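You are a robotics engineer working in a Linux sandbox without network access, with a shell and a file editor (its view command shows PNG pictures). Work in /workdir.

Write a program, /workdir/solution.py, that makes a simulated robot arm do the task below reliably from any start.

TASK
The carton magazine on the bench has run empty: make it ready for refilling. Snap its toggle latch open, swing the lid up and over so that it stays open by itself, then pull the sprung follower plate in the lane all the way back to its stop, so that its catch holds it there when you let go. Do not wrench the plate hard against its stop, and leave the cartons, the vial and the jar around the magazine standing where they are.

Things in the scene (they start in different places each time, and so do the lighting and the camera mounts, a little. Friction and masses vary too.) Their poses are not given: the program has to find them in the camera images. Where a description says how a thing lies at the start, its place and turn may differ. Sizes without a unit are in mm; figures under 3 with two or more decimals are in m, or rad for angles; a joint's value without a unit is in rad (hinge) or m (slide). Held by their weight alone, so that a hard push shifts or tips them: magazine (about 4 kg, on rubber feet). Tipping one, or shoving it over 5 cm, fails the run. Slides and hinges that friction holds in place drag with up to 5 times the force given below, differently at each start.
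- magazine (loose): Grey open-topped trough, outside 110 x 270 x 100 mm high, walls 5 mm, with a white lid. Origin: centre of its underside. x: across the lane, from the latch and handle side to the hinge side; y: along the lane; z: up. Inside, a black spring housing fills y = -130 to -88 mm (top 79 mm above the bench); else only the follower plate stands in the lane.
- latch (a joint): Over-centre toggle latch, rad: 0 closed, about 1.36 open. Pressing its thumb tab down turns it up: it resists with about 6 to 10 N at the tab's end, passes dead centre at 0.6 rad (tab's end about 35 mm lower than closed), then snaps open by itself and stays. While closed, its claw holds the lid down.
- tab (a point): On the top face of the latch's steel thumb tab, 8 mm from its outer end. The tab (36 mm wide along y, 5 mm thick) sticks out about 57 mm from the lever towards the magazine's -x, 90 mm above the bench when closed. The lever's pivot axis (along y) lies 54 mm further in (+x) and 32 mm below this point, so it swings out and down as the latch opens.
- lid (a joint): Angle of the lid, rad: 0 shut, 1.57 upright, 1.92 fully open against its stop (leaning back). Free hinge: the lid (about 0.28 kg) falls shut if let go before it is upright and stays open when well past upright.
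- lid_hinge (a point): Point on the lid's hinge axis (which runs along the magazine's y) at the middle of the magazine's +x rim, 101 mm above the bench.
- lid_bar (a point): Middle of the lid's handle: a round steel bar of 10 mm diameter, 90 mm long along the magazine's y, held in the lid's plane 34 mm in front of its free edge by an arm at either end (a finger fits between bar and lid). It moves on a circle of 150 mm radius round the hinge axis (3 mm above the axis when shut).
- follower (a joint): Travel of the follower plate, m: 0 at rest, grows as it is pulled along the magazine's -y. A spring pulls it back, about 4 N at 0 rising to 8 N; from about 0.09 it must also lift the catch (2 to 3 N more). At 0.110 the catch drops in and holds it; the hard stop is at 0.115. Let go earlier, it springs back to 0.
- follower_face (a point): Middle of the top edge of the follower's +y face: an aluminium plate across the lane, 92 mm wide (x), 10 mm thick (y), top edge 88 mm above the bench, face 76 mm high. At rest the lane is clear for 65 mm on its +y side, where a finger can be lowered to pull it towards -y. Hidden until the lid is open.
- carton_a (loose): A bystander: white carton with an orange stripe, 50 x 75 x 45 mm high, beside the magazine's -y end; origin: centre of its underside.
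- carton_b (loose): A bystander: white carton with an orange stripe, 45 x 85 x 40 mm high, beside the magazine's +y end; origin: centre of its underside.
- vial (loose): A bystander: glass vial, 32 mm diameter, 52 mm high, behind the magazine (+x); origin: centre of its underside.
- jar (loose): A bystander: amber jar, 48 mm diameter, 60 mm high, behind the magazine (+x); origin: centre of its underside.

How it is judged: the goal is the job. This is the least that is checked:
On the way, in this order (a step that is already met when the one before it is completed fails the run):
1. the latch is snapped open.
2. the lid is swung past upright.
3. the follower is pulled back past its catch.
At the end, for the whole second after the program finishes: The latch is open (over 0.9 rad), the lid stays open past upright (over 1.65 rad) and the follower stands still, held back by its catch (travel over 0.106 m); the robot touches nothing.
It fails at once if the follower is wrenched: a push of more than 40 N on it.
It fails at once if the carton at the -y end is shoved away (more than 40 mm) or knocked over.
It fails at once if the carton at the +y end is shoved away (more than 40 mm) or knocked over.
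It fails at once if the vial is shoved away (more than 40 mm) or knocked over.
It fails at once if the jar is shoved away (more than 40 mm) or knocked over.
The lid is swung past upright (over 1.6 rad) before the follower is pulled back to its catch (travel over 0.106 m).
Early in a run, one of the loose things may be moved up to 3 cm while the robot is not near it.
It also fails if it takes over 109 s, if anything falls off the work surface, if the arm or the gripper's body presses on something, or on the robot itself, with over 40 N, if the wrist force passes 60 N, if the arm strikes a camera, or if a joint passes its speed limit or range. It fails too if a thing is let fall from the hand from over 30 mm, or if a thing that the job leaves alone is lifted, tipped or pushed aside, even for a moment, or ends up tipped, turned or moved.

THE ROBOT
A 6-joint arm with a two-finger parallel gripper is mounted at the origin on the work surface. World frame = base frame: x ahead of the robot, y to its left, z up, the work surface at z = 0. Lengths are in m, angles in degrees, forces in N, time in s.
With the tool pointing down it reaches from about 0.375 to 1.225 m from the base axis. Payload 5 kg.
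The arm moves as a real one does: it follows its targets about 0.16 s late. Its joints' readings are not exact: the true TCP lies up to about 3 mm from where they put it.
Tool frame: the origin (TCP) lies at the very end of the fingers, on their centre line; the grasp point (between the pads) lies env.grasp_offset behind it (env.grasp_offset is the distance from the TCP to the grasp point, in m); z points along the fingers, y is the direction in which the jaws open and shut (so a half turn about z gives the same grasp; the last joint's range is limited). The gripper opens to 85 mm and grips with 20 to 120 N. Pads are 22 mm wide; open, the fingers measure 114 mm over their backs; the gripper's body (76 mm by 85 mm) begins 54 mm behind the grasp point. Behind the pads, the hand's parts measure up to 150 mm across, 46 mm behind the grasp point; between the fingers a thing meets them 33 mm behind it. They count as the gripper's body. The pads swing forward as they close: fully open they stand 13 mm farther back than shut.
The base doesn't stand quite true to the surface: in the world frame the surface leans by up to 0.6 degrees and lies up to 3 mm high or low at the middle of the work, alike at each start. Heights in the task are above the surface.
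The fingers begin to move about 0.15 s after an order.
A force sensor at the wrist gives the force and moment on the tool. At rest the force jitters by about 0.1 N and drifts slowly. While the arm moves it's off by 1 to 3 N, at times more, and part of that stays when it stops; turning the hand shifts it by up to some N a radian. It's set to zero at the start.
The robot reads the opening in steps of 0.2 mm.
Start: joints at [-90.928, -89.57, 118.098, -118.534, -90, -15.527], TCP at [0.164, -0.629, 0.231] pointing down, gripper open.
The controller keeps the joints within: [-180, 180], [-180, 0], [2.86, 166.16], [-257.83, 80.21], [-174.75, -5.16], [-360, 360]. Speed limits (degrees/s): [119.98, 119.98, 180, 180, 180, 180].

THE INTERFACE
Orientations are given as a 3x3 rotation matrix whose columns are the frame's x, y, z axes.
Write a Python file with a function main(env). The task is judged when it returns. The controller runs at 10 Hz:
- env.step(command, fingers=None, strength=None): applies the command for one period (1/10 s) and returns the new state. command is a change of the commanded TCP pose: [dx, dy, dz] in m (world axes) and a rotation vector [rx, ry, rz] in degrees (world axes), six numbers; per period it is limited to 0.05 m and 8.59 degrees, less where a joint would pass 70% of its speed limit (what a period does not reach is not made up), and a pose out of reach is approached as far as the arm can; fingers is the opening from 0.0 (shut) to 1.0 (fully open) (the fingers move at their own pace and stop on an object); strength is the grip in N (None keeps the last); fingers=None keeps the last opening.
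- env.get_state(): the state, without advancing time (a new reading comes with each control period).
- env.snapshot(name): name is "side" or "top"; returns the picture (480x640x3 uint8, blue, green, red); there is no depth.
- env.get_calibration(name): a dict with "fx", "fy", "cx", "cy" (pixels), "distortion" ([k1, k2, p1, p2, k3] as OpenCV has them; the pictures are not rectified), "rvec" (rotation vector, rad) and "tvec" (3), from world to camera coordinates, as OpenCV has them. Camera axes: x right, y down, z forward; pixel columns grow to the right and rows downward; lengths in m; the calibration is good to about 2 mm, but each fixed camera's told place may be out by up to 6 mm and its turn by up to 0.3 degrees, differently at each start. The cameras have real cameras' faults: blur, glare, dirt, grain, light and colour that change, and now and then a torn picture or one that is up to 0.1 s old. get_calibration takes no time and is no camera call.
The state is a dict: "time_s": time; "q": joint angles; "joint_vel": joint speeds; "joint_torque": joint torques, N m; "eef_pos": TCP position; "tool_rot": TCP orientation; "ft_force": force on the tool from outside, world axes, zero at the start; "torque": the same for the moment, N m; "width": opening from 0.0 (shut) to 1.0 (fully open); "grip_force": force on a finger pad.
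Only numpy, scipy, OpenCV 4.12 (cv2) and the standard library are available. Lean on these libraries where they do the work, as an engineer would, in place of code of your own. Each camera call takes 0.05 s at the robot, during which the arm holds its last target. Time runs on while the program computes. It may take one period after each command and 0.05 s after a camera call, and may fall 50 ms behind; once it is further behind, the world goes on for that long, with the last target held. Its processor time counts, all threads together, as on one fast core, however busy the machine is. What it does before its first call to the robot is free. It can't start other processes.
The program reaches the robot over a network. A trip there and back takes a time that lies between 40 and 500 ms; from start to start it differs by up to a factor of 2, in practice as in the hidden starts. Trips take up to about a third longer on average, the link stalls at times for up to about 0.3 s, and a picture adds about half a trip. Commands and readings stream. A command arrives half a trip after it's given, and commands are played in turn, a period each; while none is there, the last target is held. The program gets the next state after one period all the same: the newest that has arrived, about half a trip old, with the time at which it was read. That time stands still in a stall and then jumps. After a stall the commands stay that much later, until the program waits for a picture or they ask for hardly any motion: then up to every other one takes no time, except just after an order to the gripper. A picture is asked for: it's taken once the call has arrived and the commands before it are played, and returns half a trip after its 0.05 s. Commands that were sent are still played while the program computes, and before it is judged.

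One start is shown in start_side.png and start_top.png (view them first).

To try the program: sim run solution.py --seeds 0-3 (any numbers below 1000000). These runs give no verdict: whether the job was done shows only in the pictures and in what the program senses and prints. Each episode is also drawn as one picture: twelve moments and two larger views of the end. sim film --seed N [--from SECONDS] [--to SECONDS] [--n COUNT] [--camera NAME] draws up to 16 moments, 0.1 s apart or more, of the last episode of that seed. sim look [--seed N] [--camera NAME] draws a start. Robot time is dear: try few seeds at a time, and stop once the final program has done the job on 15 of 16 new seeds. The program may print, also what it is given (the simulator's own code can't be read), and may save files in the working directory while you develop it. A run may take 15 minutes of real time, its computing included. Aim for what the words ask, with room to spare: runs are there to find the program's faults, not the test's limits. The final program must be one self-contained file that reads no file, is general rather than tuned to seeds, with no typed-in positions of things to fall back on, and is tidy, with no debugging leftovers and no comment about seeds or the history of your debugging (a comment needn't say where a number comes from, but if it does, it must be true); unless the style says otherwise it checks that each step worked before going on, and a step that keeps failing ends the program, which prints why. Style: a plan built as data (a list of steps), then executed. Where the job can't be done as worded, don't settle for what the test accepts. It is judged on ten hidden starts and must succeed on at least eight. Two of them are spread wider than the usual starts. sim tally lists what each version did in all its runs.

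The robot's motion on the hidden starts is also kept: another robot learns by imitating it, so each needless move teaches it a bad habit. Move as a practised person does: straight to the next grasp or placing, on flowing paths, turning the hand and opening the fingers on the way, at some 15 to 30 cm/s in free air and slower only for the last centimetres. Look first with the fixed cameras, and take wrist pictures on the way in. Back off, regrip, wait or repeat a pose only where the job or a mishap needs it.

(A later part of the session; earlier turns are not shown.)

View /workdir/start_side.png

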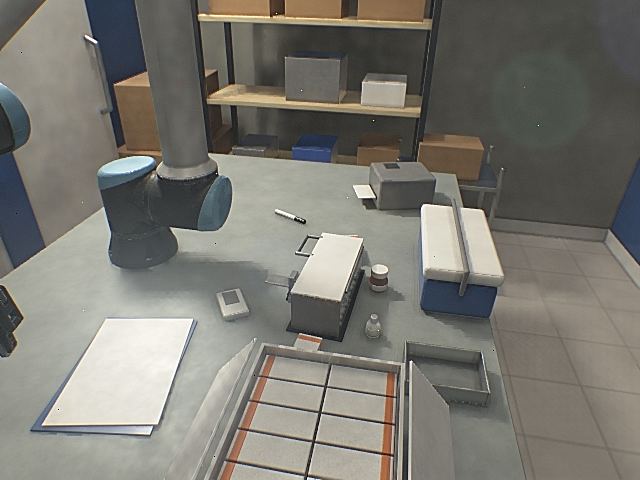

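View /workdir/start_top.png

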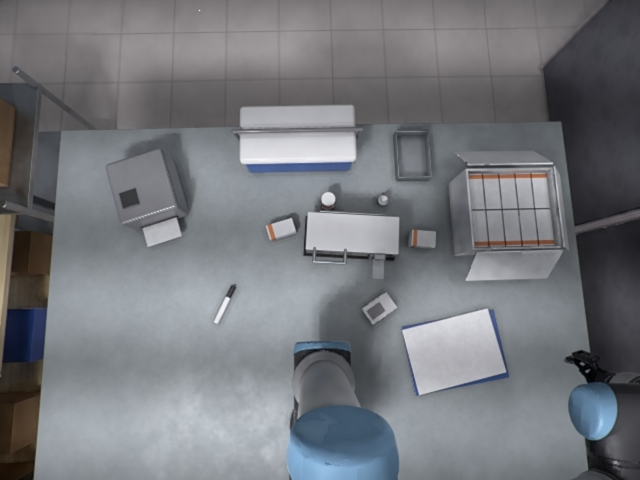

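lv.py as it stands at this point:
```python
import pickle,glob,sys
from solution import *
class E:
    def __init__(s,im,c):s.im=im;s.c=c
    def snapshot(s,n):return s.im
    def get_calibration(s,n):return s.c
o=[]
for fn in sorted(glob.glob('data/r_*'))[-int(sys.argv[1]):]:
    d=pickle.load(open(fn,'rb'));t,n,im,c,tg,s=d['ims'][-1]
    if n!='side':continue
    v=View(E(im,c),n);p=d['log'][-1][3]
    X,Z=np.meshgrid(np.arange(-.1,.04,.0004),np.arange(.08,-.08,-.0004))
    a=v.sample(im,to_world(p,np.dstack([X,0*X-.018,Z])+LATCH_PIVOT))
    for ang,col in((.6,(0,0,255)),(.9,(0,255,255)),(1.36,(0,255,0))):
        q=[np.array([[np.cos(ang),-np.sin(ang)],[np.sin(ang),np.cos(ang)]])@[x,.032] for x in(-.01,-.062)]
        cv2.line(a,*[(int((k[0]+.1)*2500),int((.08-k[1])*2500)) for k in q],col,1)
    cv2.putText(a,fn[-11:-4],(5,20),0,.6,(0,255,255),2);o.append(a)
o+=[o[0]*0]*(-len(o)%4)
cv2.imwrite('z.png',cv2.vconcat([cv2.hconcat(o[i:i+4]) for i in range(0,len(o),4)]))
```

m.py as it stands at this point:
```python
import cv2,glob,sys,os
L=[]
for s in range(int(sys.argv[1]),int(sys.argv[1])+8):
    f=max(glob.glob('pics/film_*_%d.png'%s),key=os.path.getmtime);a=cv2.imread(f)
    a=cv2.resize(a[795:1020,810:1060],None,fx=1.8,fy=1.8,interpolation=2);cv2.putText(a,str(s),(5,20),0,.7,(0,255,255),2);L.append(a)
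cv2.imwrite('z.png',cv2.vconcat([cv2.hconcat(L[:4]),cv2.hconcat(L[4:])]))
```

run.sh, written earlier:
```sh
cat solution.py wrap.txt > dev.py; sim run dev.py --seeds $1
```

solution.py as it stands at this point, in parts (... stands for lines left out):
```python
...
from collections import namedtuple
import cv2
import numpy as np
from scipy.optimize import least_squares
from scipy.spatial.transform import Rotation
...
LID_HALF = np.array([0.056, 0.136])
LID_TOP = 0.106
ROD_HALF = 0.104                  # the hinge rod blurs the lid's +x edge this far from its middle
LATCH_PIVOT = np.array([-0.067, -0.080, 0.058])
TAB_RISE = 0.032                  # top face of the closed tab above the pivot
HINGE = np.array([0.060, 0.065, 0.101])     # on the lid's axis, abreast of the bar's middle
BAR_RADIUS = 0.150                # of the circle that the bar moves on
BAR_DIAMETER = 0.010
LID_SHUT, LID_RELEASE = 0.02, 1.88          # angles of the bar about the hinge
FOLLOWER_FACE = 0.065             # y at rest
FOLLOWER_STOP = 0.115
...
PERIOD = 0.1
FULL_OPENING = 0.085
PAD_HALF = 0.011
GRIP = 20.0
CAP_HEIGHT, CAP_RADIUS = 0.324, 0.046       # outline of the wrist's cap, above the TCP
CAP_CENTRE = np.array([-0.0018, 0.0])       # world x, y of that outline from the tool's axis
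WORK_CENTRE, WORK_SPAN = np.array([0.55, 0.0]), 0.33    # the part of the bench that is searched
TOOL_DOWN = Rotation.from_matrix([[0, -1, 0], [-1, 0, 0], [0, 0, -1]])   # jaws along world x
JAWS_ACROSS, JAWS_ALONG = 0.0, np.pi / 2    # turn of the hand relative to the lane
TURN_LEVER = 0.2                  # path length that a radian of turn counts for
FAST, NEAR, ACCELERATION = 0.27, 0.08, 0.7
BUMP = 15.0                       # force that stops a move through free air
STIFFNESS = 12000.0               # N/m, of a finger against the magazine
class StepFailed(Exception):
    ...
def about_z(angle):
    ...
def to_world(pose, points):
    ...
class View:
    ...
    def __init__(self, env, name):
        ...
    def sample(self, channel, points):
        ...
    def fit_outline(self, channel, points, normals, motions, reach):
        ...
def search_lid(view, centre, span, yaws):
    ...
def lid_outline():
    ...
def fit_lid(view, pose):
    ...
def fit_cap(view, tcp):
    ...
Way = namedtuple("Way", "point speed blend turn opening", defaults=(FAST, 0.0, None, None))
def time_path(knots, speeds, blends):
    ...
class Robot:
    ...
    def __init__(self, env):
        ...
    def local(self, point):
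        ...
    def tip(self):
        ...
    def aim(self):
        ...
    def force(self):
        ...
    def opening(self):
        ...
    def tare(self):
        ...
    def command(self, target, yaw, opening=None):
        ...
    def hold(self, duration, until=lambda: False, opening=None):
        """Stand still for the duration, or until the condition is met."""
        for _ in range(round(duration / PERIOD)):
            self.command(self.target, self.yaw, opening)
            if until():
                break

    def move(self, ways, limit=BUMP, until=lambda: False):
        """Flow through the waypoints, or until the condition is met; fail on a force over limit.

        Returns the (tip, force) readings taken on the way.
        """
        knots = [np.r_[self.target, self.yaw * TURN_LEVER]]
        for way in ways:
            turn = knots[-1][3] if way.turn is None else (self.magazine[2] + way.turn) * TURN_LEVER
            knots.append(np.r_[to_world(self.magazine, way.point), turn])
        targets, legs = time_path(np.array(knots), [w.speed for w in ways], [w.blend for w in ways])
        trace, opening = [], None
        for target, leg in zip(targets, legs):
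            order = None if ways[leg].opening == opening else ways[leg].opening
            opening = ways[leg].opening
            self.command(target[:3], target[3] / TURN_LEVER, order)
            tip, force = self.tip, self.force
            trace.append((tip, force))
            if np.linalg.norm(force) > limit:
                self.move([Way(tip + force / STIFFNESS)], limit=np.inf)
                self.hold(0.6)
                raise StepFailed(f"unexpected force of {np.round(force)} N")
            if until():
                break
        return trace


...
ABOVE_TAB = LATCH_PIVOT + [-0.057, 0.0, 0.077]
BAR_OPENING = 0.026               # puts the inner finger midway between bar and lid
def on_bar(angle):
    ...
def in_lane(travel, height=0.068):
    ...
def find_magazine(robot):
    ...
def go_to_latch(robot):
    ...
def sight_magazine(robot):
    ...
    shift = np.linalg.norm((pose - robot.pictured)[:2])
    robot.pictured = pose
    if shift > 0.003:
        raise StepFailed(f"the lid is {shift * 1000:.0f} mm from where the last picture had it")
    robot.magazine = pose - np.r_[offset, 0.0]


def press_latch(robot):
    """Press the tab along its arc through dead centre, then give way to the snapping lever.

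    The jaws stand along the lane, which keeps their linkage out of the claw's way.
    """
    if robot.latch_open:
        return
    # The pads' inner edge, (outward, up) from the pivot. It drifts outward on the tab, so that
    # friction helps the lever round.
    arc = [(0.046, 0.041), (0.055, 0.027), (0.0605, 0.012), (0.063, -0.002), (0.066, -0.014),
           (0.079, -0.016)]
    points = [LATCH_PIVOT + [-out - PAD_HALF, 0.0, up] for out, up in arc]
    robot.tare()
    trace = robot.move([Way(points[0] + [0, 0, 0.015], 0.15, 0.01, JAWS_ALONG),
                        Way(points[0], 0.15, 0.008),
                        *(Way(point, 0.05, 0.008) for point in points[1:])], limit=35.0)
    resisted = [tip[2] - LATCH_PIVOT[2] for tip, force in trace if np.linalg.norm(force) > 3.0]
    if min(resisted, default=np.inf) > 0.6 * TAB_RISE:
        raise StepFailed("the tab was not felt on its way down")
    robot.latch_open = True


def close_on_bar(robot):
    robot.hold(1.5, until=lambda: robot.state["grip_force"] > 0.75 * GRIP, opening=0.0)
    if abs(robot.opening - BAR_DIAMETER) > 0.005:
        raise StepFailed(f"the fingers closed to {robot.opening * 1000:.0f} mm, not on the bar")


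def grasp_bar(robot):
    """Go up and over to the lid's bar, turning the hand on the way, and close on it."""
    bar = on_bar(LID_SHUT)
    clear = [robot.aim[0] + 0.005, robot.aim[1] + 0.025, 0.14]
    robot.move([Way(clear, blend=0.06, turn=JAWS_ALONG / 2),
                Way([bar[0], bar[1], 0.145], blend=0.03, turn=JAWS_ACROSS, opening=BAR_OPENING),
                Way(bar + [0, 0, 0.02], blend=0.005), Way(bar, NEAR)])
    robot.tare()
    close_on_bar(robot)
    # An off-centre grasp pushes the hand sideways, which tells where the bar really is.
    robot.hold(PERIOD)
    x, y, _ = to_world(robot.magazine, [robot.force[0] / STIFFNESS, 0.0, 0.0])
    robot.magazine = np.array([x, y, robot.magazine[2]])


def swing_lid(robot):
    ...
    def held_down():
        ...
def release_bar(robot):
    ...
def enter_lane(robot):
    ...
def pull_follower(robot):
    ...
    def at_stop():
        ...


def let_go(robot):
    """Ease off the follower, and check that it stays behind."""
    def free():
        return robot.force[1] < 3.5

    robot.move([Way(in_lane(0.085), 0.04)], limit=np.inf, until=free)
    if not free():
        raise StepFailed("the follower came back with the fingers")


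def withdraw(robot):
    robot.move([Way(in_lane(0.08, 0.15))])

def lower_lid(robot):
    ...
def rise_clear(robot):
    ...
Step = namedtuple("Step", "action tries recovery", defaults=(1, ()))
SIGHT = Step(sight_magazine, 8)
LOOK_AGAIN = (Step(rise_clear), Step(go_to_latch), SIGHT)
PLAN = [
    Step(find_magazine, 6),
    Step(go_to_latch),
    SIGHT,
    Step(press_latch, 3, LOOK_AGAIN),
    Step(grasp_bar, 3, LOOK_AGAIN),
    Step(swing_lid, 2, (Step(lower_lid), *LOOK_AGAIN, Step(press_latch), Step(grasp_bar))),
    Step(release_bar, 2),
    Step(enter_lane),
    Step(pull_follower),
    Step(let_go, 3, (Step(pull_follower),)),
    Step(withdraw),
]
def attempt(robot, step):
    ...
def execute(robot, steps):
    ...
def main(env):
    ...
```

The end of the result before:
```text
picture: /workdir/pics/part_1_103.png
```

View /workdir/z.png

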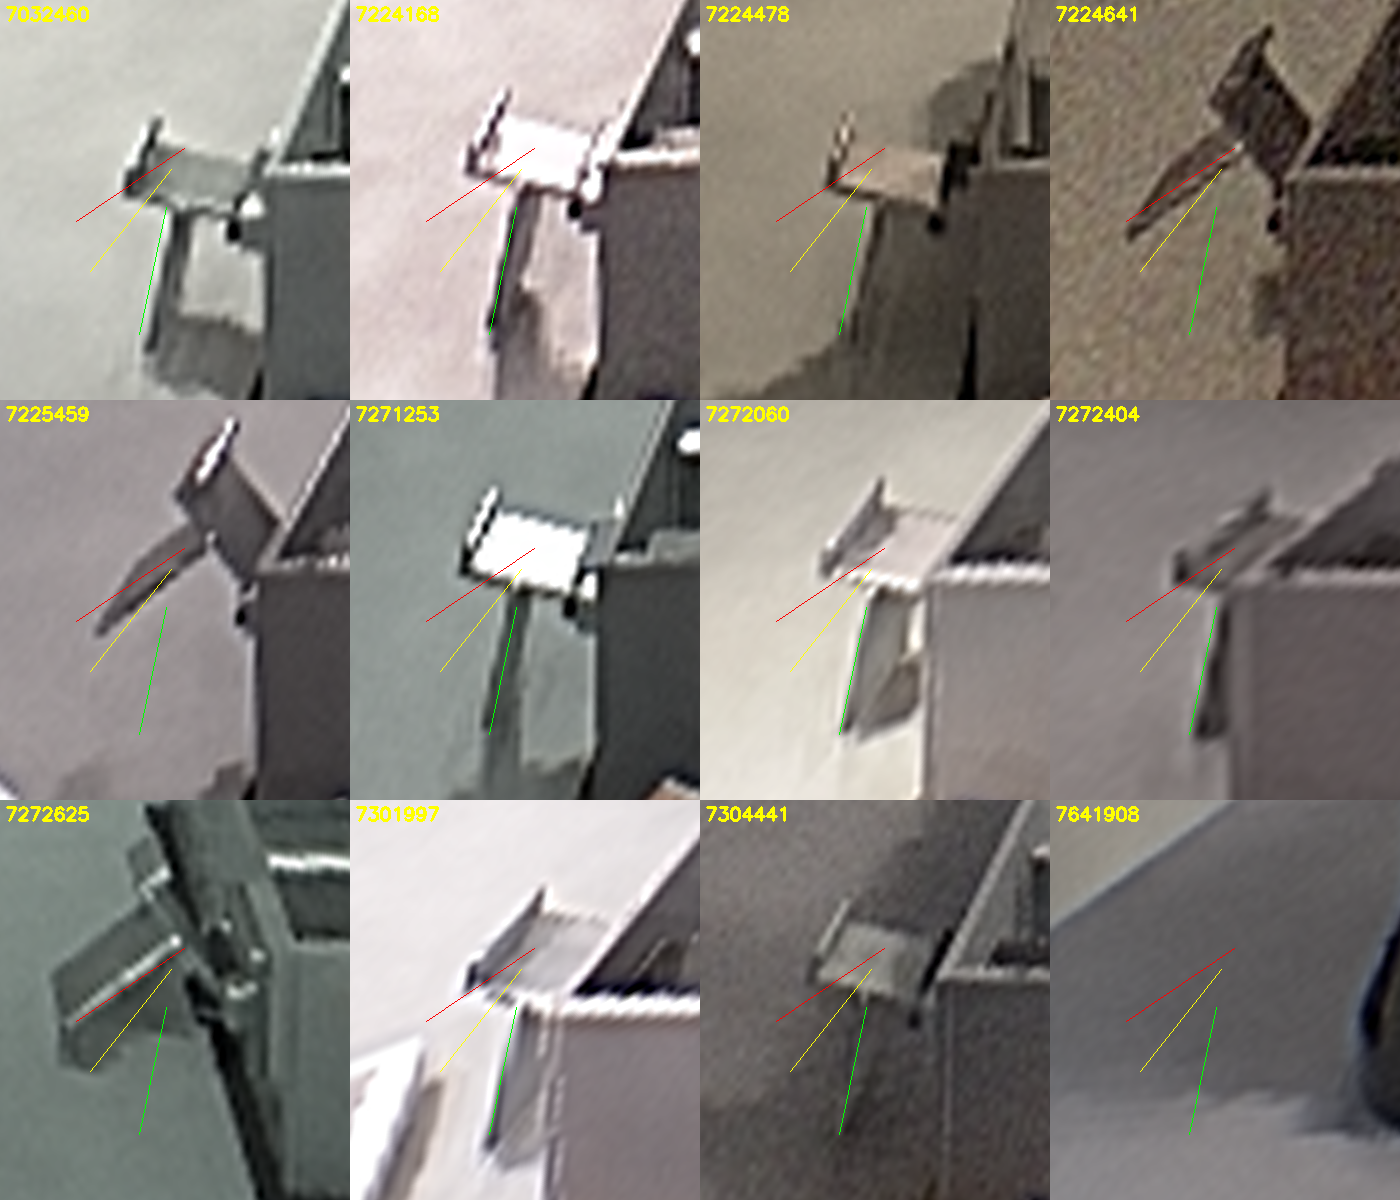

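```bash
cd /workdir; cat > fr.py <<'E'
import pickle,glob,sys
from solution import *
for fn in sorted(glob.glob('data/r_*'))[-int(sys.argv[1]):]:
    d=pickle.load(open(fn,'rb'));out=[];seen=0
    for t,p,s,pose,z,f in d['log']:
        R=about_z(-pose[2]);q=R.apply(s['eef_pos']-np.r_[pose[:2],0])-LATCH_PIVOT;F=R.apply(s['ft_force']-z)
        if t in('press_latch','grasp_bar') and q[2]<.028 and abs(q[1])<.002:
            x=-q[0]-.011;zz=q[2]+.002;a=np.arcsin(.032/np.hypot(x,zz))-np.arctan2(zz,x)
            out.append('%.2f:%.2f/%.1f'%(a,F[2]*x-F[0]*zz,s['grip_force']))
    print(fn[-11:-4],' '.join(out[:15]))
E
python3 fr.py 12
python3 - <<'E'
import pickle,glob
from solution import *
class E:
    def __init__(s,im,c):s.im=im;s.c=c
    def snapshot(s,n):return s.im
    def get_calibration(s,n):return s.c
o=[]
for k in('7224478','7271253'):
    d=pickle.load(open(glob.glob('data/r_*'+k+'*')[0],'rb'));t,n,im,c,tg,s=d['ims'][-1]
    v=View(E(im,c),n);p=d['log'][-1][3]
    X,Z=np.meshgrid(np.arange(-.08,.02,.0002),np.arange(.06,-.06,-.0002))
    a=v.sample(im,to_world(p,np.dstack([X,0*X-.015,Z])+LATCH_PIVOT))
    for i in range(0,500,50):
        for j in range(0,600,50):cv2.circle(a,(i,j),2 if(i,j)!=(400,300) else 5,(0,0,255))
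    o.append(a)
d=pickle.load(open(glob.glob('data/r_*7224478*')[0],'rb'))
cv2.imwrite('z.png',cv2.hconcat(o))
E
```

View /workdir/z.png

View /workdir/pics/part_1_103.png

```text
7032460 0.05:0.61/4.1 0.13:0.63/4.2 0.22:0.49/3.6 0.29:0.40/3.0 0.36:0.31/2.3 0.43:0.23/1.5 0.49:0.11/0.5 0.55:0.12/0.3 0.60:0.05/0.1 0.64:0.04/0.0 0.63:0.07/0.0 0.62:-0.01/0.0 0.61:0.02/0.0 0.58:0.01/0.0 0.53:0.04/0.0
7224168 0.09:0.51/3.6 0.17:0.42/3.4 0.25:0.39/2.8 0.32:0.27/2.0 0.40:0.17/1.2 0.47:0.09/0.6 0.54:0.02/0.3 0.58:0.02/0.2 0.63:-0.04/0.0 0.64:-0.04/0.0 0.63:-0.04/0.0 0.61:-0.06/0.0 0.59:-0.04/0.0 0.55:-0.06/0.0
7224478 0.05:0.56/3.7 0.14:0.55/3.8 0.19:0.50/3.5 0.27:0.36/2.9 0.35:0.25/2.0 0.42:0.10/1.0 0.51:0.08/0.4 0.57:0.03/0.1 0.61:0.01/0.0 0.64:-0.00/0.0 0.63:-0.03/0.0 0.62:-0.05/0.0 0.60:-0.05/0.0 0.59:-0.05/0.0 0.53:-0.06/0.0
7224641 0.07:0.54/3.8 0.15:0.49/3.5 0.23:0.39/3.0 0.30:0.29/2.3 0.38:0.18/1.4 0.46:0.13/0.7 0.53:0.08/0.5 0.59:0.02/0.2 0.62:0.01/0.1 0.64:-0.01/0.0 0.62:-0.03/0.0 0.61:-0.01/0.0 0.59:-0.01/0.0 0.55:-0.08/0.0
7225459 0.09:0.58/4.2 0.19:0.51/3.8 0.26:0.39/3.3 0.36:0.22/2.2 0.43:0.14/1.2 0.51:0.06/0.5 0.57:0.05/0.3 0.62:-0.01/0.1 0.64:-0.02/0.0 0.63:-0.04/0.0 0.62:-0.01/0.0 0.60:-0.06/0.0 0.57:-0.11/0.0
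7271253 0.09:0.54/3.9 0.17:0.48/3.6 0.25:0.39/3.0 0.33:0.28/2.2 0.40:0.15/1.2 0.47:0.11/0.6 0.52:0.11/0.4 0.59:0.05/0.2 0.63:0.00/0.0 0.64:0.05/0.0 0.63:0.03/0.0 0.61:0.03/0.0 0.59:-0.01/0.0 0.55:-0.04/0.0
7272060 0.07:0.48/3.4 0.12:0.46/3.3 0.19:0.38/2.9 0.30:0.23/1.8 0.34:0.18/1.5 0.40:0.12/0.9 0.47:0.11/0.5 0.59:0.02/0.1 0.62:0.00/0.0 0.64:-0.02/0.0 0.63:0.01/0.0 0.61:-0.02/0.0 0.60:-0.00/0.0 0.56:-0.04/0.0
7272404 0.07:0.52/3.6 0.14:0.49/3.6 0.24:0.37/3.1 0.31:0.25/2.5 0.39:0.15/1.7 0.44:0.11/0.9 0.53:0.05/0.3 0.60:0.02/0.1 0.63:-0.02/0.0 0.64:-0.02/0.0 0.63:-0.03/0.0 0.61:-0.06/0.0 0.59:-0.06/0.0 0.55:-0.06/0.0
7272625 0.09:0.62/4.2 0.16:0.61/4.3 0.24:0.54/3.9 0.32:0.40/3.1 0.38:0.32/2.4 0.41:0.26/2.0 0.53:0.11/0.4 0.56:0.10/0.3 0.63:0.05/0.0 0.64:0.02/0.0 0.63:0.04/0.0 0.61:0.02/0.0 0.59:-0.00/0.0 0.58:0.04/0.0
7301997 0.11:0.55/3.6 0.19:0.43/3.1 0.27:0.34/2.5 0.36:0.20/1.5 0.42:0.16/0.7 0.49:0.14/0.5 0.57:0.07/0.2 0.60:0.04/0.1 0.64:0.02/0.0 0.63:0.05/0.0 0.62:-0.01/0.0 0.60:-0.02/0.0 0.56:-0.02/0.0
7304441 0.06:0.84/5.5 0.13:0.87/6.0 0.17:0.86/6.0 0.29:0.58/5.0 0.36:0.32/3.4 0.42:0.20/2.4 0.49:0.04/0.6 0.57:-0.01/0.0 0.61:0.02/0.0 0.64:-0.02/0.0 0.63:0.00/0.0 0.61:-0.04/0.0 0.60:-0.03/0.0 0.56:-0.07/0.0 0.52:-0.05/0.0
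7641908 0.08:0.32/2.6 0.15:0.31/2.5 0.22:0.24/2.1 0.31:0.18/1.4 0.38:0.10/0.8 0.45:0.09/0.6 0.52:0.06/0.4 0.58:0.01/0.2 0.62:0.01/0.0 0.63:-0.03/0.0 0.62:-0.04/0.0 0.60:-0.06/0.0 0.58:-0.06/0.0 0.55:-0.05/0.0
```

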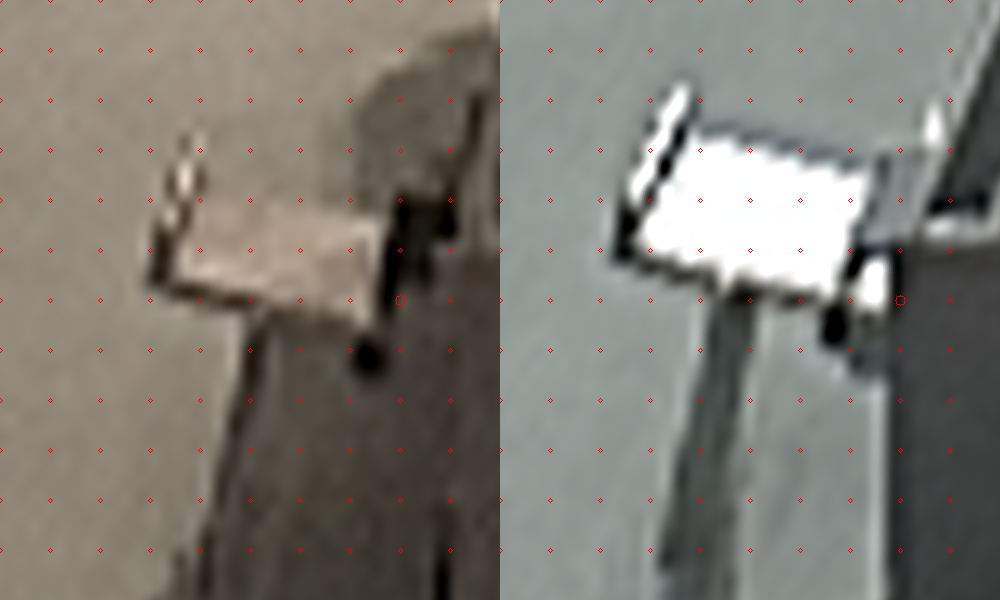

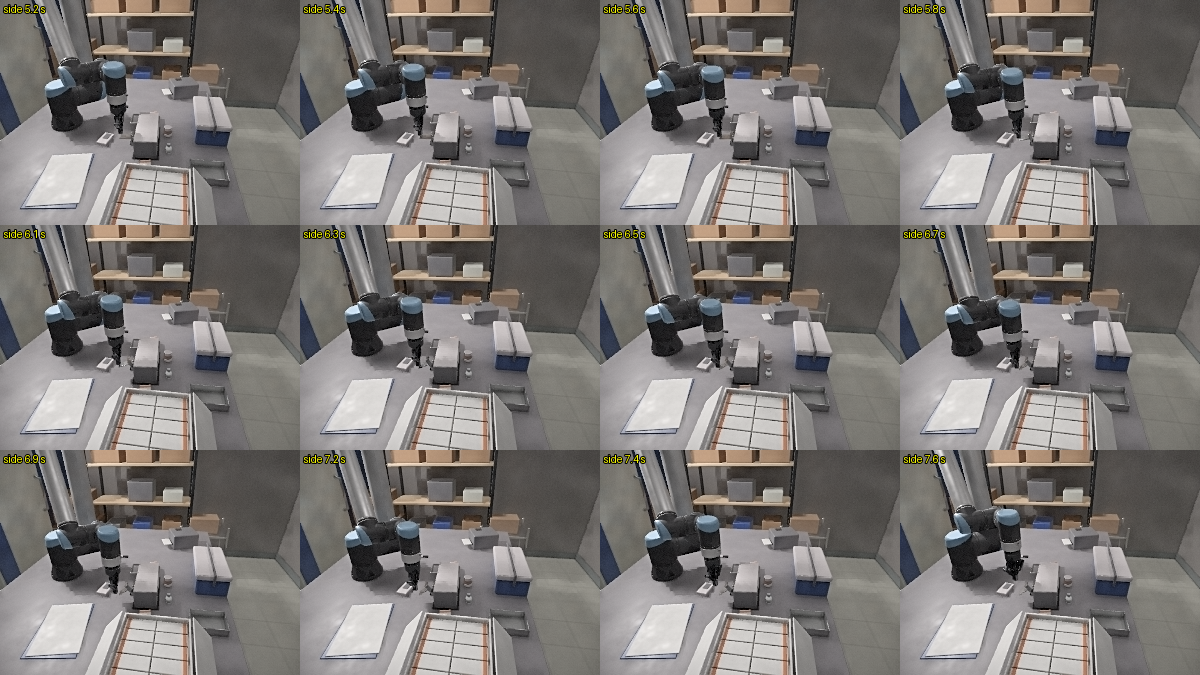

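```bash
cd /workdir; python3 - <<'E'
s=open('solution.py').read()
def r(a,b):
    global s
    assert a in s,a
    s=s.replace(a,b)
a=s.index('def press_latch');b=s.index('def close_on_bar')
s=s[:a]+'''def press_latch(robot):
    """Press the tab along its arc to well past dead centre, where friction could hold the lever.

    The jaws stand along the lane, which keeps their linkage out of the claw's way.
    """
    if robot.latch_open:
        return
    # The pads' inner edge, (outward, up) from the pivot. It drifts outward on the tab at first, so
    # that friction helps the lever round, and ends outside the circle that the claw sweeps.
    arc = [(0.046, 0.041), (0.055, 0.026), (0.0595, 0.012), (0.061, -0.003), (0.060, -0.019)]
    points = [LATCH_PIVOT + [-out - PAD_HALF, 0.0, up] for out, up in arc]
    readings = []

    def feel():
        readings.append((robot.tip[2] - LATCH_PIVOT[2], np.linalg.norm(robot.force),
                         robot.state["grip_force"]))

    def at_bottom():
        feel()
        return robot.tip[2] < robot.aim[2] + 0.004

    robot.tare()
    robot.move([Way(points[0] + [0, 0, 0.015], 0.15, 0.01, JAWS_ALONG), Way(points[0], 0.15, 0.008),
                *(Way(point, 0.05, 0.008) for point in points[1:])], limit=35.0, until=feel)
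    robot.hold(1.5, until=at_bottom)
    height, force, pad_force = np.transpose(readings)
    if not np.any((height < 0.6 * TAB_RISE) & (force > 3.0)):
        raise StepFailed("the tab was not felt on its way down")
    if not np.any((height < -0.01) & (pad_force < 0.1)):
        raise StepFailed("the tab did not snap away from the fingers")
    robot.latch_open = True


'''+s[b:]
r('''        """Flow through the waypoints, or until the condition is met; fail on a force over limit.

        Returns the (tip, force) readings taken on the way.
        """
''','''        """Flow through the waypoints, or until the condition is met; fail on a force over limit."""
''')
r("        trace, opening = [], None\n","        opening = None\n")
r('''            tip, force = self.tip, self.force
            trace.append((tip, force))
''','''            force = self.force
''')
r("Way(tip + force","Way(self.tip + force")
r("        return trace\n","")
r('''    bar = on_bar(LID_SHUT)
    clear = [robot.aim[0] + 0.005, robot.aim[1] + 0.025, 0.14]
    robot.move([Way(clear, blend=0.06, turn=JAWS_ALONG / 2),
''','''    bar = on_bar(LID_SHUT)
    outside = np.r_[LATCH_PIVOT[:2] + [-0.088, 0.005], robot.aim[2] + 0.02]
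    robot.move([Way(outside, blend=0.02),
                Way(np.r_[outside[:2] + [0.003, 0.025], 0.14], blend=0.06, turn=JAWS_ALONG / 2),
''')
open('solution.py','w').write(s)
E
for v in "a .003 -.003" "b -.003 .003"; do set -- $v
cat solution.py > exp.py; cat >> exp.py <<E
LATCH_PIVOT=LATCH_PIVOT+[$2,0,$3]
def out(r): r.move([Way(r.aim+[-.017,.005,.02],blend=.02),Way([-.15,.02,.2])]);r.hold(.3)
PLAN=PLAN[:4]+[Step(out)]
E
cat wrap.txt >> exp.py; sim run exp.py --seeds 103,104,106,12 | grep -v -e drawn -e printed -e data/; done; python3 fr.py 8; python3 lv.py 8
```

View /workdir/z.png

```text
seed 103: ran (10.98 s, 0.85 s of it while the program computed)
  peaks (forces smoothed over 0.04 s; joint_speed as a share of its limit): {'wrist_N': 9.09, 'joint_speed': 0.28}
    The magazine is ready for refilling.
seed 104: ran (10.59 s, 0.51 s of it while the program computed)
  peaks (forces smoothed over 0.04 s; joint_speed as a share of its limit): {'wrist_N': 10.67, 'joint_speed': 0.34}
    The magazine is ready for refilling.
seed 106: ran (10.32 s, 0.88 s of it while the program computed)
  peaks (forces smoothed over 0.04 s; joint_speed as a share of its limit): {'wrist_N': 8.16, 'joint_speed': 0.29}
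    The magazine is ready for refilling.
seed 12: ran (11.85 s, 0.95 s of it while the program computed)
  peaks (forces smoothed over 0.04 s; joint_speed as a share of its limit): {'wrist_N': 13.24, 'joint_speed': 0.36}
    The magazine is ready for refilling.
4 run
seed 103: ran (10.27 s, 0.08 s of it while the program computed)
  peaks (forces smoothed over 0.04 s; joint_speed as a share of its limit): {'wrist_N': 10.84, 'joint_speed': 0.26}
    The magazine is ready for refilling.
seed 104: ran (20.12 s, 0.07 s of it while the program computed)
  peaks (forces smoothed over 0.04 s; joint_speed as a share of its limit): {'wrist_N': 12.65, 'joint_speed': 0.34}
    press_latch, try 1 of 3: the tab did not snap away from the fingers
    press_latch, try 2 of 3: the tab was not felt on its way down
    press_latch, try 3 of 3: the tab was not felt on its way down
    Giving up, for the reason above.
seed 106: ran (9.72 s, 0.12 s of it while the program computed)
  peaks (forces smoothed over 0.04 s; joint_speed as a share of its limit): {'wrist_N': 10.08, 'joint_speed': 0.28}
    The magazine is ready for refilling.
seed 12: ran (11.02 s, 0.1 s of it while the program computed)
  peaks (forces smoothed over 0.04 s; joint_speed as a share of its limit): {'wrist_N': 14.26, 'joint_speed': 0.36}
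    The magazine is ready for refilling.
4 run
7989611 0.05:0.46/3.7 0.13:0.47/3.6 0.23:0.37/3.1 0.30:0.28/2.7 0.40:0.19/1.9 0.49:0.15/1.1 0.57:0.07/0.4 0.65:0.04/0.2 0.74:0.02/0.0 0.81:0.01/0.0 0.86:0.00/0.0
7993501 0.07:0.65/4.6 0.15:0.60/4.4 0.21:0.53/4.1 0.30:0.44/3.6 0.37:0.34/3.0 0.48:0.20/2.1 0.55:0.14/1.4 0.63:0.08/0.6 0.72:0.05/0.0 0.77:0.04/0.0 0.85:0.03/0.0
7994180 0.06:0.54/3.8 0.14:0.54/3.8 0.22:0.46/3.5 0.28:0.37/3.1 0.35:0.30/2.5 0.46:0.18/1.6 0.51:0.14/1.1 0.63:0.06/0.1 0.68:0.05/0.0 0.78:0.03/0.0 0.83:0.02/0.0 0.88:0.02/0.0
7994734 0.06:0.68/5.0 0.09:0.73/5.2 0.23:0.71/5.2 0.31:0.56/4.7 0.40:0.42/4.0 0.49:0.24/3.2 0.56:0.13/2.0 0.61:0.06/1.2 0.72:0.02/0.0 0.79:0.01/0.0 0.86:0.05/0.7
8015757 0.13:0.51/3.4 0.21:0.51/3.5 0.26:0.50/3.7 0.34:0.36/3.4 0.42:0.29/2.7 0.49:0.16/2.1 0.58:0.04/1.2 0.63:0.00/0.5 0.70:-0.02/0.0
8019965 0.13:0.56/3.8 0.20:0.56/4.0 0.20:0.56/4.0 0.20:0.56/4.0 0.42:0.14/2.2 0.45:0.10/1.9 0.50:0.10/1.6 0.56:0.04/1.0 0.63:-0.02/0.2 0.68:-0.06/0.0 0.72:-0.04/0.0
8022521 0.04:0.62/3.8 0.11:0.73/4.7 0.18:0.77/5.2 0.26:0.57/4.4 0.34:0.40/3.6 0.39:0.33/3.2 0.44:0.22/2.8 0.57:0.06/1.4 0.59:0.03/1.1 0.70:0.01/0.0
8033651 0.11:0.62/4.1 0.18:0.64/4.3 0.24:0.57/4.4 0.34:0.42/4.1 0.41:0.29/3.5 0.47:0.14/2.8 0.52:0.10/2.5 0.60:-0.01/1.3 0.68:-0.01/0.4 0.09:-0.03/0.0 0.18:-0.01/0.0 0.26:-0.03/0.0 0.33:0.00/0.0 0.42:-0.00/0.0 0.49:-0.00/0.0
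```

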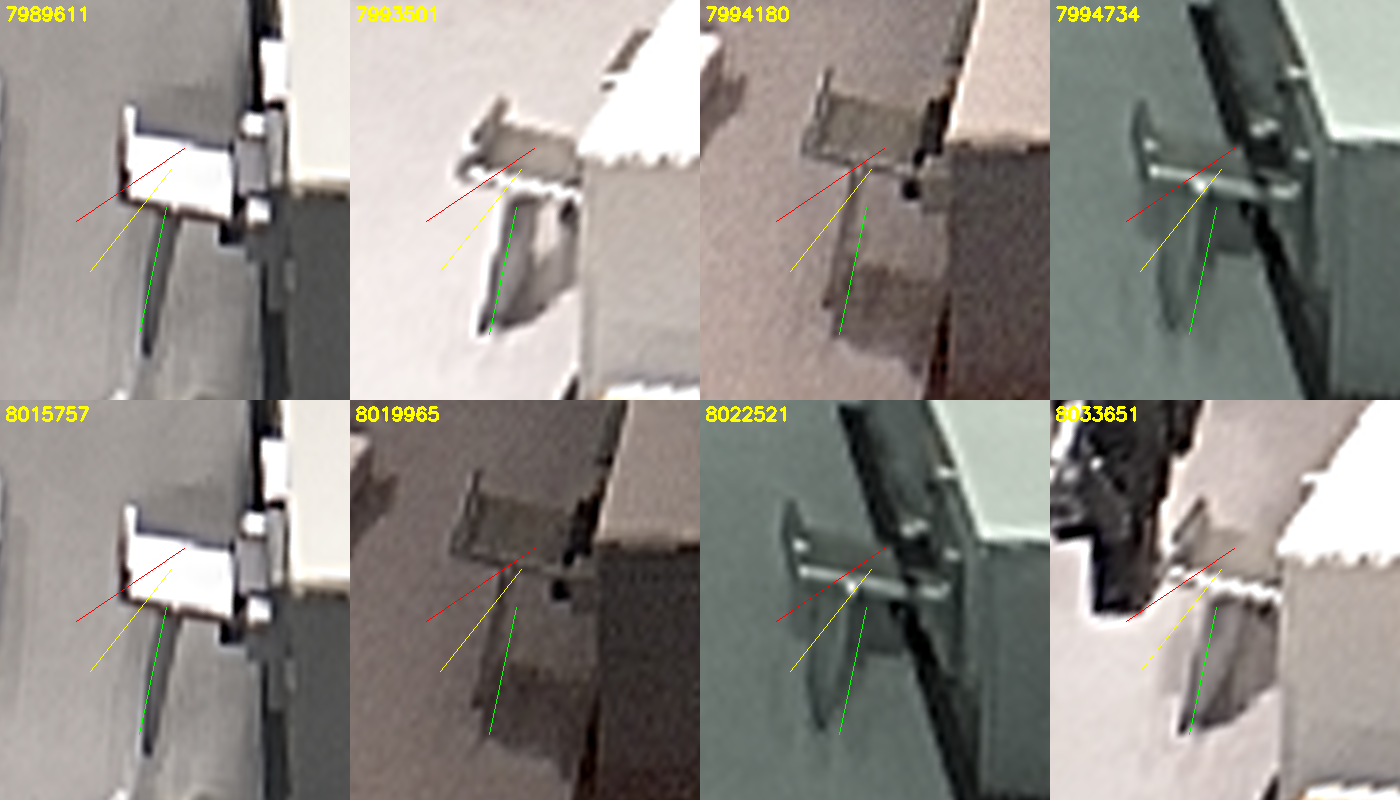

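```bash
cd /workdir; python3 - <<'E'
s=open('solution.py').read()
def r(a,b):
    global s
    assert a in s,a
    s=s.replace(a,b)
a=s.index('    readings = []');b=s.index('    robot.latch_open = True')
s=s[:a]+'''    touches = []                  # heights above the pivot at which the tab pressed on the pads

    def snapped():
        height, touching = robot.tip[2] - LATCH_PIVOT[2], robot.state["grip_force"] > 0.15
        if touching:
            touches.append(height)
        return height < -0.01 and not touching

    robot.tare()
    robot.move([Way(points[0] + [0, 0, 0.015], 0.15, 0.01, JAWS_ALONG), Way(points[0], 0.15, 0.008),
                *(Way(point, 0.05, 0.008) for point in points[1:])], limit=35.0, watch=snapped)
    robot.hold(1.5, until=snapped)
    if min(touches, default=np.inf) > 0.7 * TAB_RISE:
        raise StepFailed("the tab was not felt on its way down")
    if not snapped():
        raise StepFailed("the tab did not snap away from the fingers")
'''+s[b:]
r('''            self.command(self.target, self.yaw, opening)
            if until():
                break
''','''            if until():
                break
            self.command(self.target, self.yaw, opening)
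''')
r('''    def move(self, ways, limit=BUMP, until=lambda: False):
        """Flow through the waypoints, or until the condition is met; fail on a force over limit."""
''','''    def move(self, ways, limit=BUMP, until=lambda: False, watch=lambda: None):
        """Flow through the waypoints, or until the condition is met, calling watch every period.

        A force over the limit makes the hand give way and the step fail.
        """
''')
r("            force = self.force\n","            watch()\n            force = self.force\n")
r("until=free)\n","until=free)\n    robot.hold(0.8, until=free)\n")
open('solution.py','w').write(s)
E
awk 'length>100' solution.py; sim run solution.py --seeds 200-207 | grep -v -e drawn -e printed; python3 m.py 200
```

View /workdir/z.png

```text
seed 200: ran (23.14 s, 0.31 s of it while the program computed)
  peaks (forces smoothed over 0.04 s; joint_speed as a share of its limit): {'wrist_N': 21.77, 'joint_speed': 0.44}
    The magazine is ready for refilling.
seed 201: ran (23.67 s, 0.3 s of it while the program computed)
  peaks (forces smoothed over 0.04 s; joint_speed as a share of its limit): {'wrist_N': 21.85, 'joint_speed': 0.44}
    The magazine is ready for refilling.
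seed 202: ran (22.77 s, 0.31 s of it while the program computed)
  peaks (forces smoothed over 0.04 s; joint_speed as a share of its limit): {'wrist_N': 27.62, 'joint_speed': 0.44}
    The magazine is ready for refilling.
seed 203: ran (22.43 s, 0.2 s of it while the program computed)
  peaks (forces smoothed over 0.04 s; joint_speed as a share of its limit): {'wrist_N': 24.08, 'joint_speed': 0.46}
    The magazine is ready for refilling.
seed 204: ran (22.15 s, 0.17 s of it while the program computed)
  peaks (forces smoothed over 0.04 s; joint_speed as a share of its limit): {'wrist_N': 22.72, 'joint_speed': 0.44}
    The magazine is ready for refilling.
seed 205: ran (21.76 s, 0.25 s of it while the program computed)
  peaks (forces smoothed over 0.04 s; joint_speed as a share of its limit): {'wrist_N': 18.94, 'joint_speed': 0.45}
    The magazine is ready for refilling.
seed 206: ran (22.08 s, 0.25 s of it while the program computed)
  peaks (forces smoothed over 0.04 s; joint_speed as a share of its limit): {'wrist_N': 24.81, 'joint_speed': 0.46}
    The magazine is ready for refilling.
seed 207: ran (21.87 s, 0.23 s of it while the program computed)
  peaks (forces smoothed over 0.04 s; joint_speed as a share of its limit): {'wrist_N': 22.93, 'joint_speed': 0.46}
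    The magazine is ready for refilling.
8 run
```

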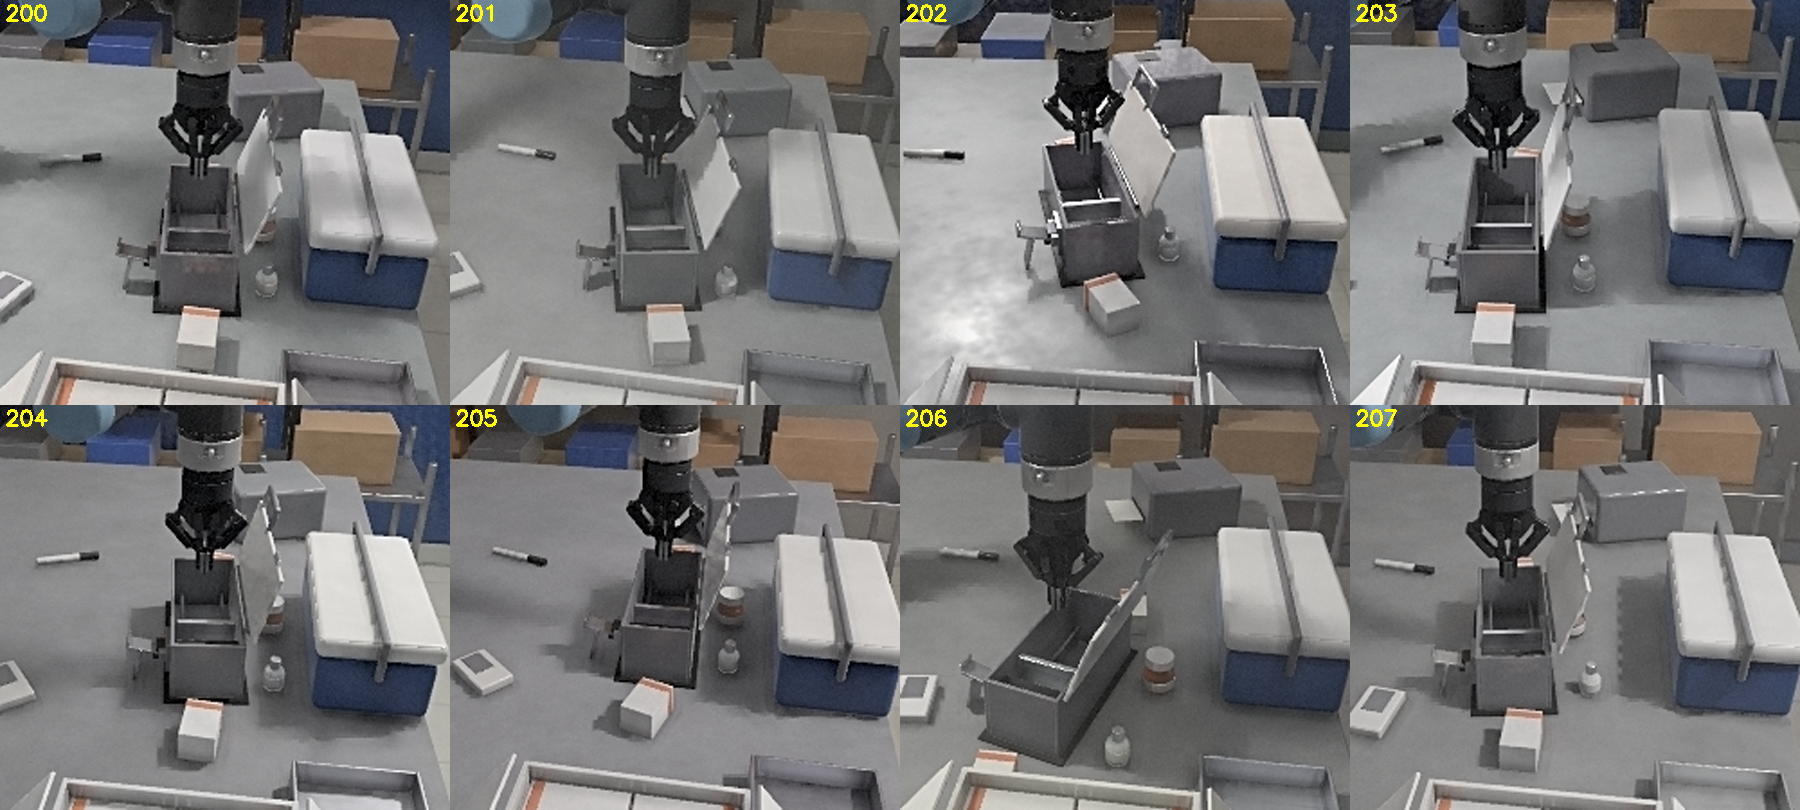

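```bash
cd /workdir; sim run solution.py --seeds 208-215 | grep -v -e drawn -e printed; python3 m.py 208; cp z.png z1.png; sh run.sh 101,202 | grep -v -e drawn -e printed; python3 st.py 2; python3 - <<'E'
import pickle,glob,numpy as np
for fn in sorted(glob.glob('data/r_*'))[-2:]:
    d=pickle.load(open(fn,'rb'));L={}
    for t,p,s,pose,z,f in d['log']:L.setdefault(t,[]).append(s['ft_force']-z)
    print({k:(len(v),np.round(max(v,key=np.linalg.norm)).tolist()) for k,v in L.items()})
E
```

View /workdir/z1.png

```text
seed 208: ran (22.54 s, 0.45 s of it while the program computed)
  peaks (forces smoothed over 0.04 s; joint_speed as a share of its limit): {'wrist_N': 23.42, 'joint_speed': 0.44}
    The magazine is ready for refilling.
seed 209: ran (21.57 s, 0.49 s of it while the program computed)
  peaks (forces smoothed over 0.04 s; joint_speed as a share of its limit): {'wrist_N': 22.6, 'joint_speed': 0.47}
    The magazine is ready for refilling.
seed 210: ran (21.52 s, 0.47 s of it while the program computed)
  peaks (forces smoothed over 0.04 s; joint_speed as a share of its limit): {'wrist_N': 20.96, 'joint_speed': 0.47}
    The magazine is ready for refilling.
seed 211: ran (22.42 s, 0.26 s of it while the program computed)
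  peaks (forces smoothed over 0.04 s; joint_speed as a share of its limit): {'wrist_N': 22.85, 'joint_speed': 0.44}
    The magazine is ready for refilling.
seed 212: ran (22.76 s, 0.73 s of it while the program computed)
  peaks (forces smoothed over 0.04 s; joint_speed as a share of its limit): {'wrist_N': 27.96, 'joint_speed': 0.45}
    The magazine is ready for refilling.
seed 213: ran (22.7 s, 0.83 s of it while the program computed)
  peaks (forces smoothed over 0.04 s; joint_speed as a share of its limit): {'wrist_N': 20.48, 'joint_speed': 0.45}
    The magazine is ready for refilling.
seed 214: ran (22.51 s, 1.14 s of it while the program computed)
  peaks (forces smoothed over 0.04 s; joint_speed as a share of its limit): {'wrist_N': 23.43, 'joint_speed': 0.46}
    The magazine is ready for refilling.
seed 215: ran (22.73 s, 0.51 s of it while the program computed)
  peaks (forces smoothed over 0.04 s; joint_speed as a share of its limit): {'wrist_N': 18.37, 'joint_speed': 0.44}
    The magazine is ready for refilling.
8 run
seed 101: ran (23.81 s, 0.4 s of it while the program computed)
  peaks (forces smoothed over 0.04 s; joint_speed as a share of its limit): {'wrist_N': 29.33, 'joint_speed': 0.45}
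    The magazine is ready for refilling.
    data/r_1799218258140.pkl
seed 202: ran (23.97 s, 0.49 s of it while the program computed)
  peaks (forces smoothed over 0.04 s; joint_speed as a share of its limit): {'wrist_N': 26.38, 'joint_speed': 0.44}
    The magazine is ready for refilling.
    data/r_1799218258197.pkl
2 run
8258140.pkl pose [566.6 -38.3] 3 moved [ 0.4 -0.3  1.0] seen 0.88 0.94 cap [ 0.9 -0.6]
   press z 89..55 max 12 last 2 graspF [-6.7  1.9  9.9] swing Fx -6..2 pull 8.3 stop 1.1 peak 25 after 0.1 T 21.4
8258197.pkl pose [589.2  31.0] 15 moved [-0.1 -0.0 -0.4] seen 0.84 1.00 cap [ 2.5 -1.1]
   press z 87..53 max 10 last 2 graspF [-1.5  1.3  6.3] swing Fx -6..2 pull 8.3 stop 0.6 peak 22 after -0.0 T 21.7
{'go_to_latch': (31, [-1.0, -1.0, 1.0]), 'sight_magazine': (3, [-1.0, 1.0, 0.0]), 'press_latch': (20, [-10.0, -0.0, 6.0]), 'grasp_bar': (34, [-7.0, 1.0, 10.0]), 'swing_lid': (38, [-7.0, 1.0, 11.0]), 'release_bar': (6, [-2.0, -0.0, 2.0]), 'enter_lane': (22, [2.0, 0.0, 0.0]), 'pull_follower': (32, [-2.0, 13.0, 10.0]), 'let_go': (8, [-3.0, 25.0, 16.0]), 'withdraw': (7, [1.0, 0.0, -1.0])}
{'go_to_latch': (34, [-0.0, -1.0, 2.0]), 'sight_magazine': (2, [-0.0, 0.0, 1.0]), 'press_latch': (21, [-8.0, -2.0, 5.0]), 'grasp_bar': (34, [13.0, 2.0, -2.0]), 'swing_lid': (38, [-2.0, 1.0, 6.0]), 'release_bar': (6, [-2.0, -1.0, 1.0]), 'enter_lane': (22, [-1.0, -1.0, 1.0]), 'pull_follower': (33, [-3.0, 10.0, 9.0]), 'let_go': (7, [-6.0, 21.0, 15.0]), 'withdraw': (7, [0.0, -1.0, -1.0])}
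```

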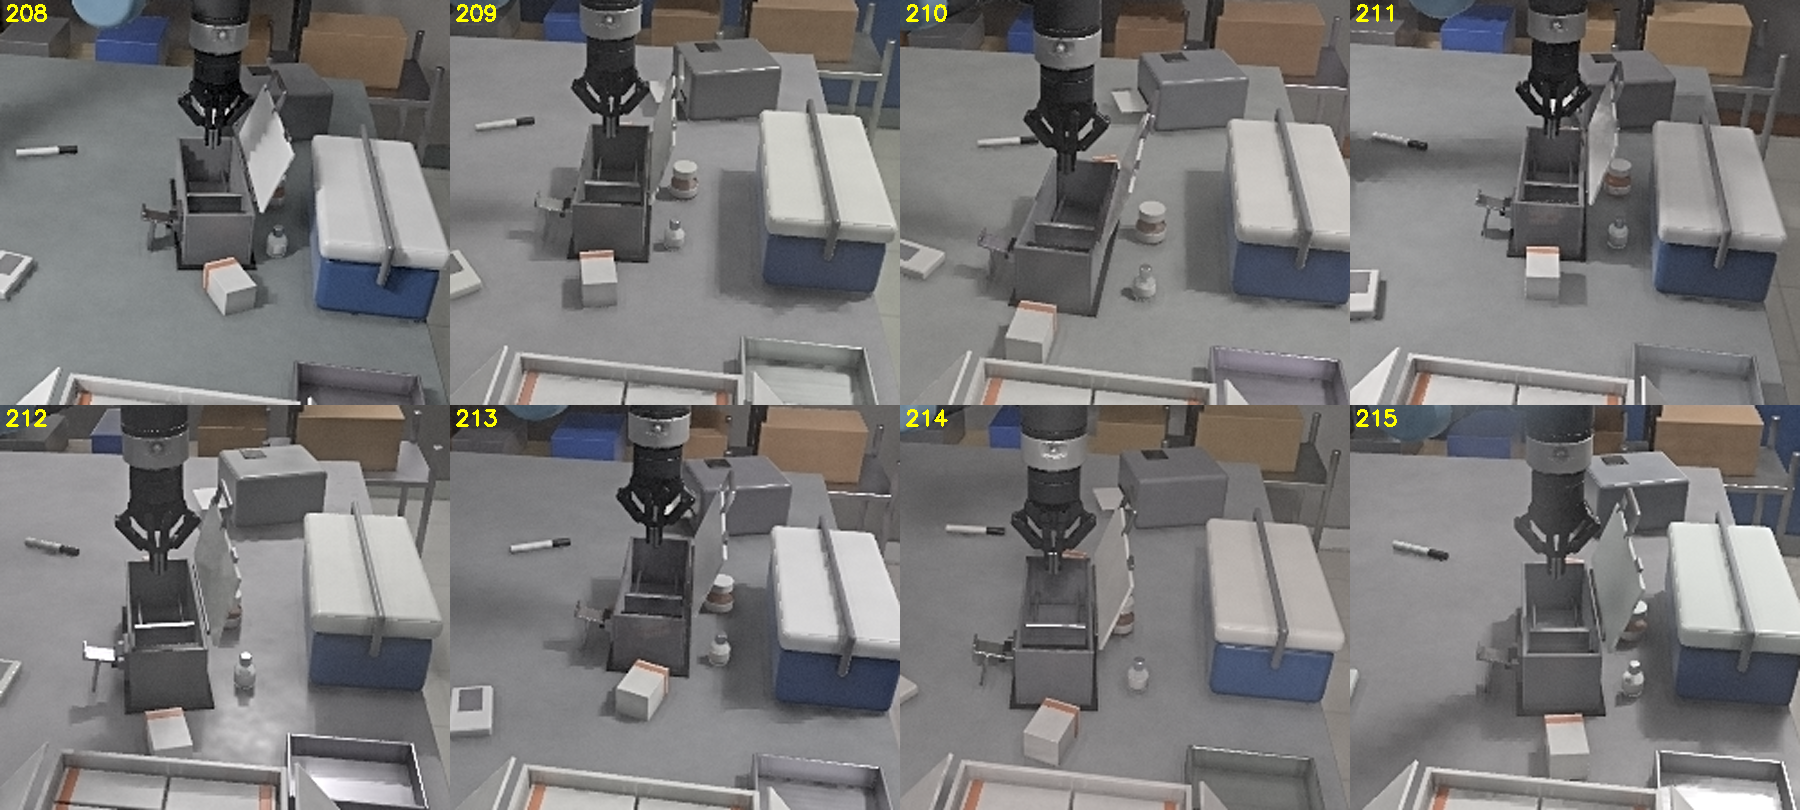

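```bash
cd /workdir; sim tally solution.py | tail -12; rm -f exp.py exp2.py dev.py; grep -n -i -E "seed|pickle|open\(" solution.py; python3 -c "import solution"; wc -l solution.py
```

```text
version 4, dev.py: 1 runs, on seeds 1; peak wrist force 27 N, highest fall 0 mm, largest shift of a thing to be left alone 0 mm
version 5, dev.py: 4 runs, on seeds 2-5; peak wrist force 23 N, highest fall 0 mm, largest shift of a thing to be left alone 0 mm
version 6, dev.py: 6 runs, on seeds 11-13,19,26-27; peak wrist force 24 N, highest fall 0 mm, largest shift of a thing to be left alone 0 mm
version 7, exp.py: 4 runs, on seeds 3,12,26-27; peak wrist force 28 N, highest fall 0 mm, largest shift of a thing to be left alone 0 mm
version 8, exp.py: 1 runs, on seeds 40; peak wrist force 65 N, highest fall 0 mm, largest shift of a thing to be left alone 0 mm
version 9, exp2.py: 1 runs, on seeds 41; peak wrist force 22 N, highest fall 0 mm, largest shift of a thing to be left alone 0 mm
version 10, exp.py: 1 runs, on seeds 40; peak wrist force 18 N, highest fall 0 mm, largest shift of a thing to be left alone 0 mm
version 11, solution.py: 8 runs, on seeds 100-107; peak wrist force 30 N, highest fall 0 mm, largest shift of a thing to be left alone 0 mm
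version 12, exp.py: 4 runs, on seeds 12,103-104,106; peak wrist force 13 N, highest fall 0 mm, largest shift of a thing to be left alone 0 mm
version 13, exp.py: 4 runs, on seeds 12,103-104,106; peak wrist force 14 N, highest fall 0 mm, largest shift of a thing to be left alone 0 mm
version 14, solution.py as it stands: 16 runs, on seeds 200-215; peak wrist force 28 N, highest fall 0 mm, largest shift of a thing to be left alone 0 mm
version 15, dev.py: 2 runs, on seeds 101,202; peak wrist force 29 N, highest fall 0 mm, largest shift of a thing to be left alone 0 mm
503 solution.py
```

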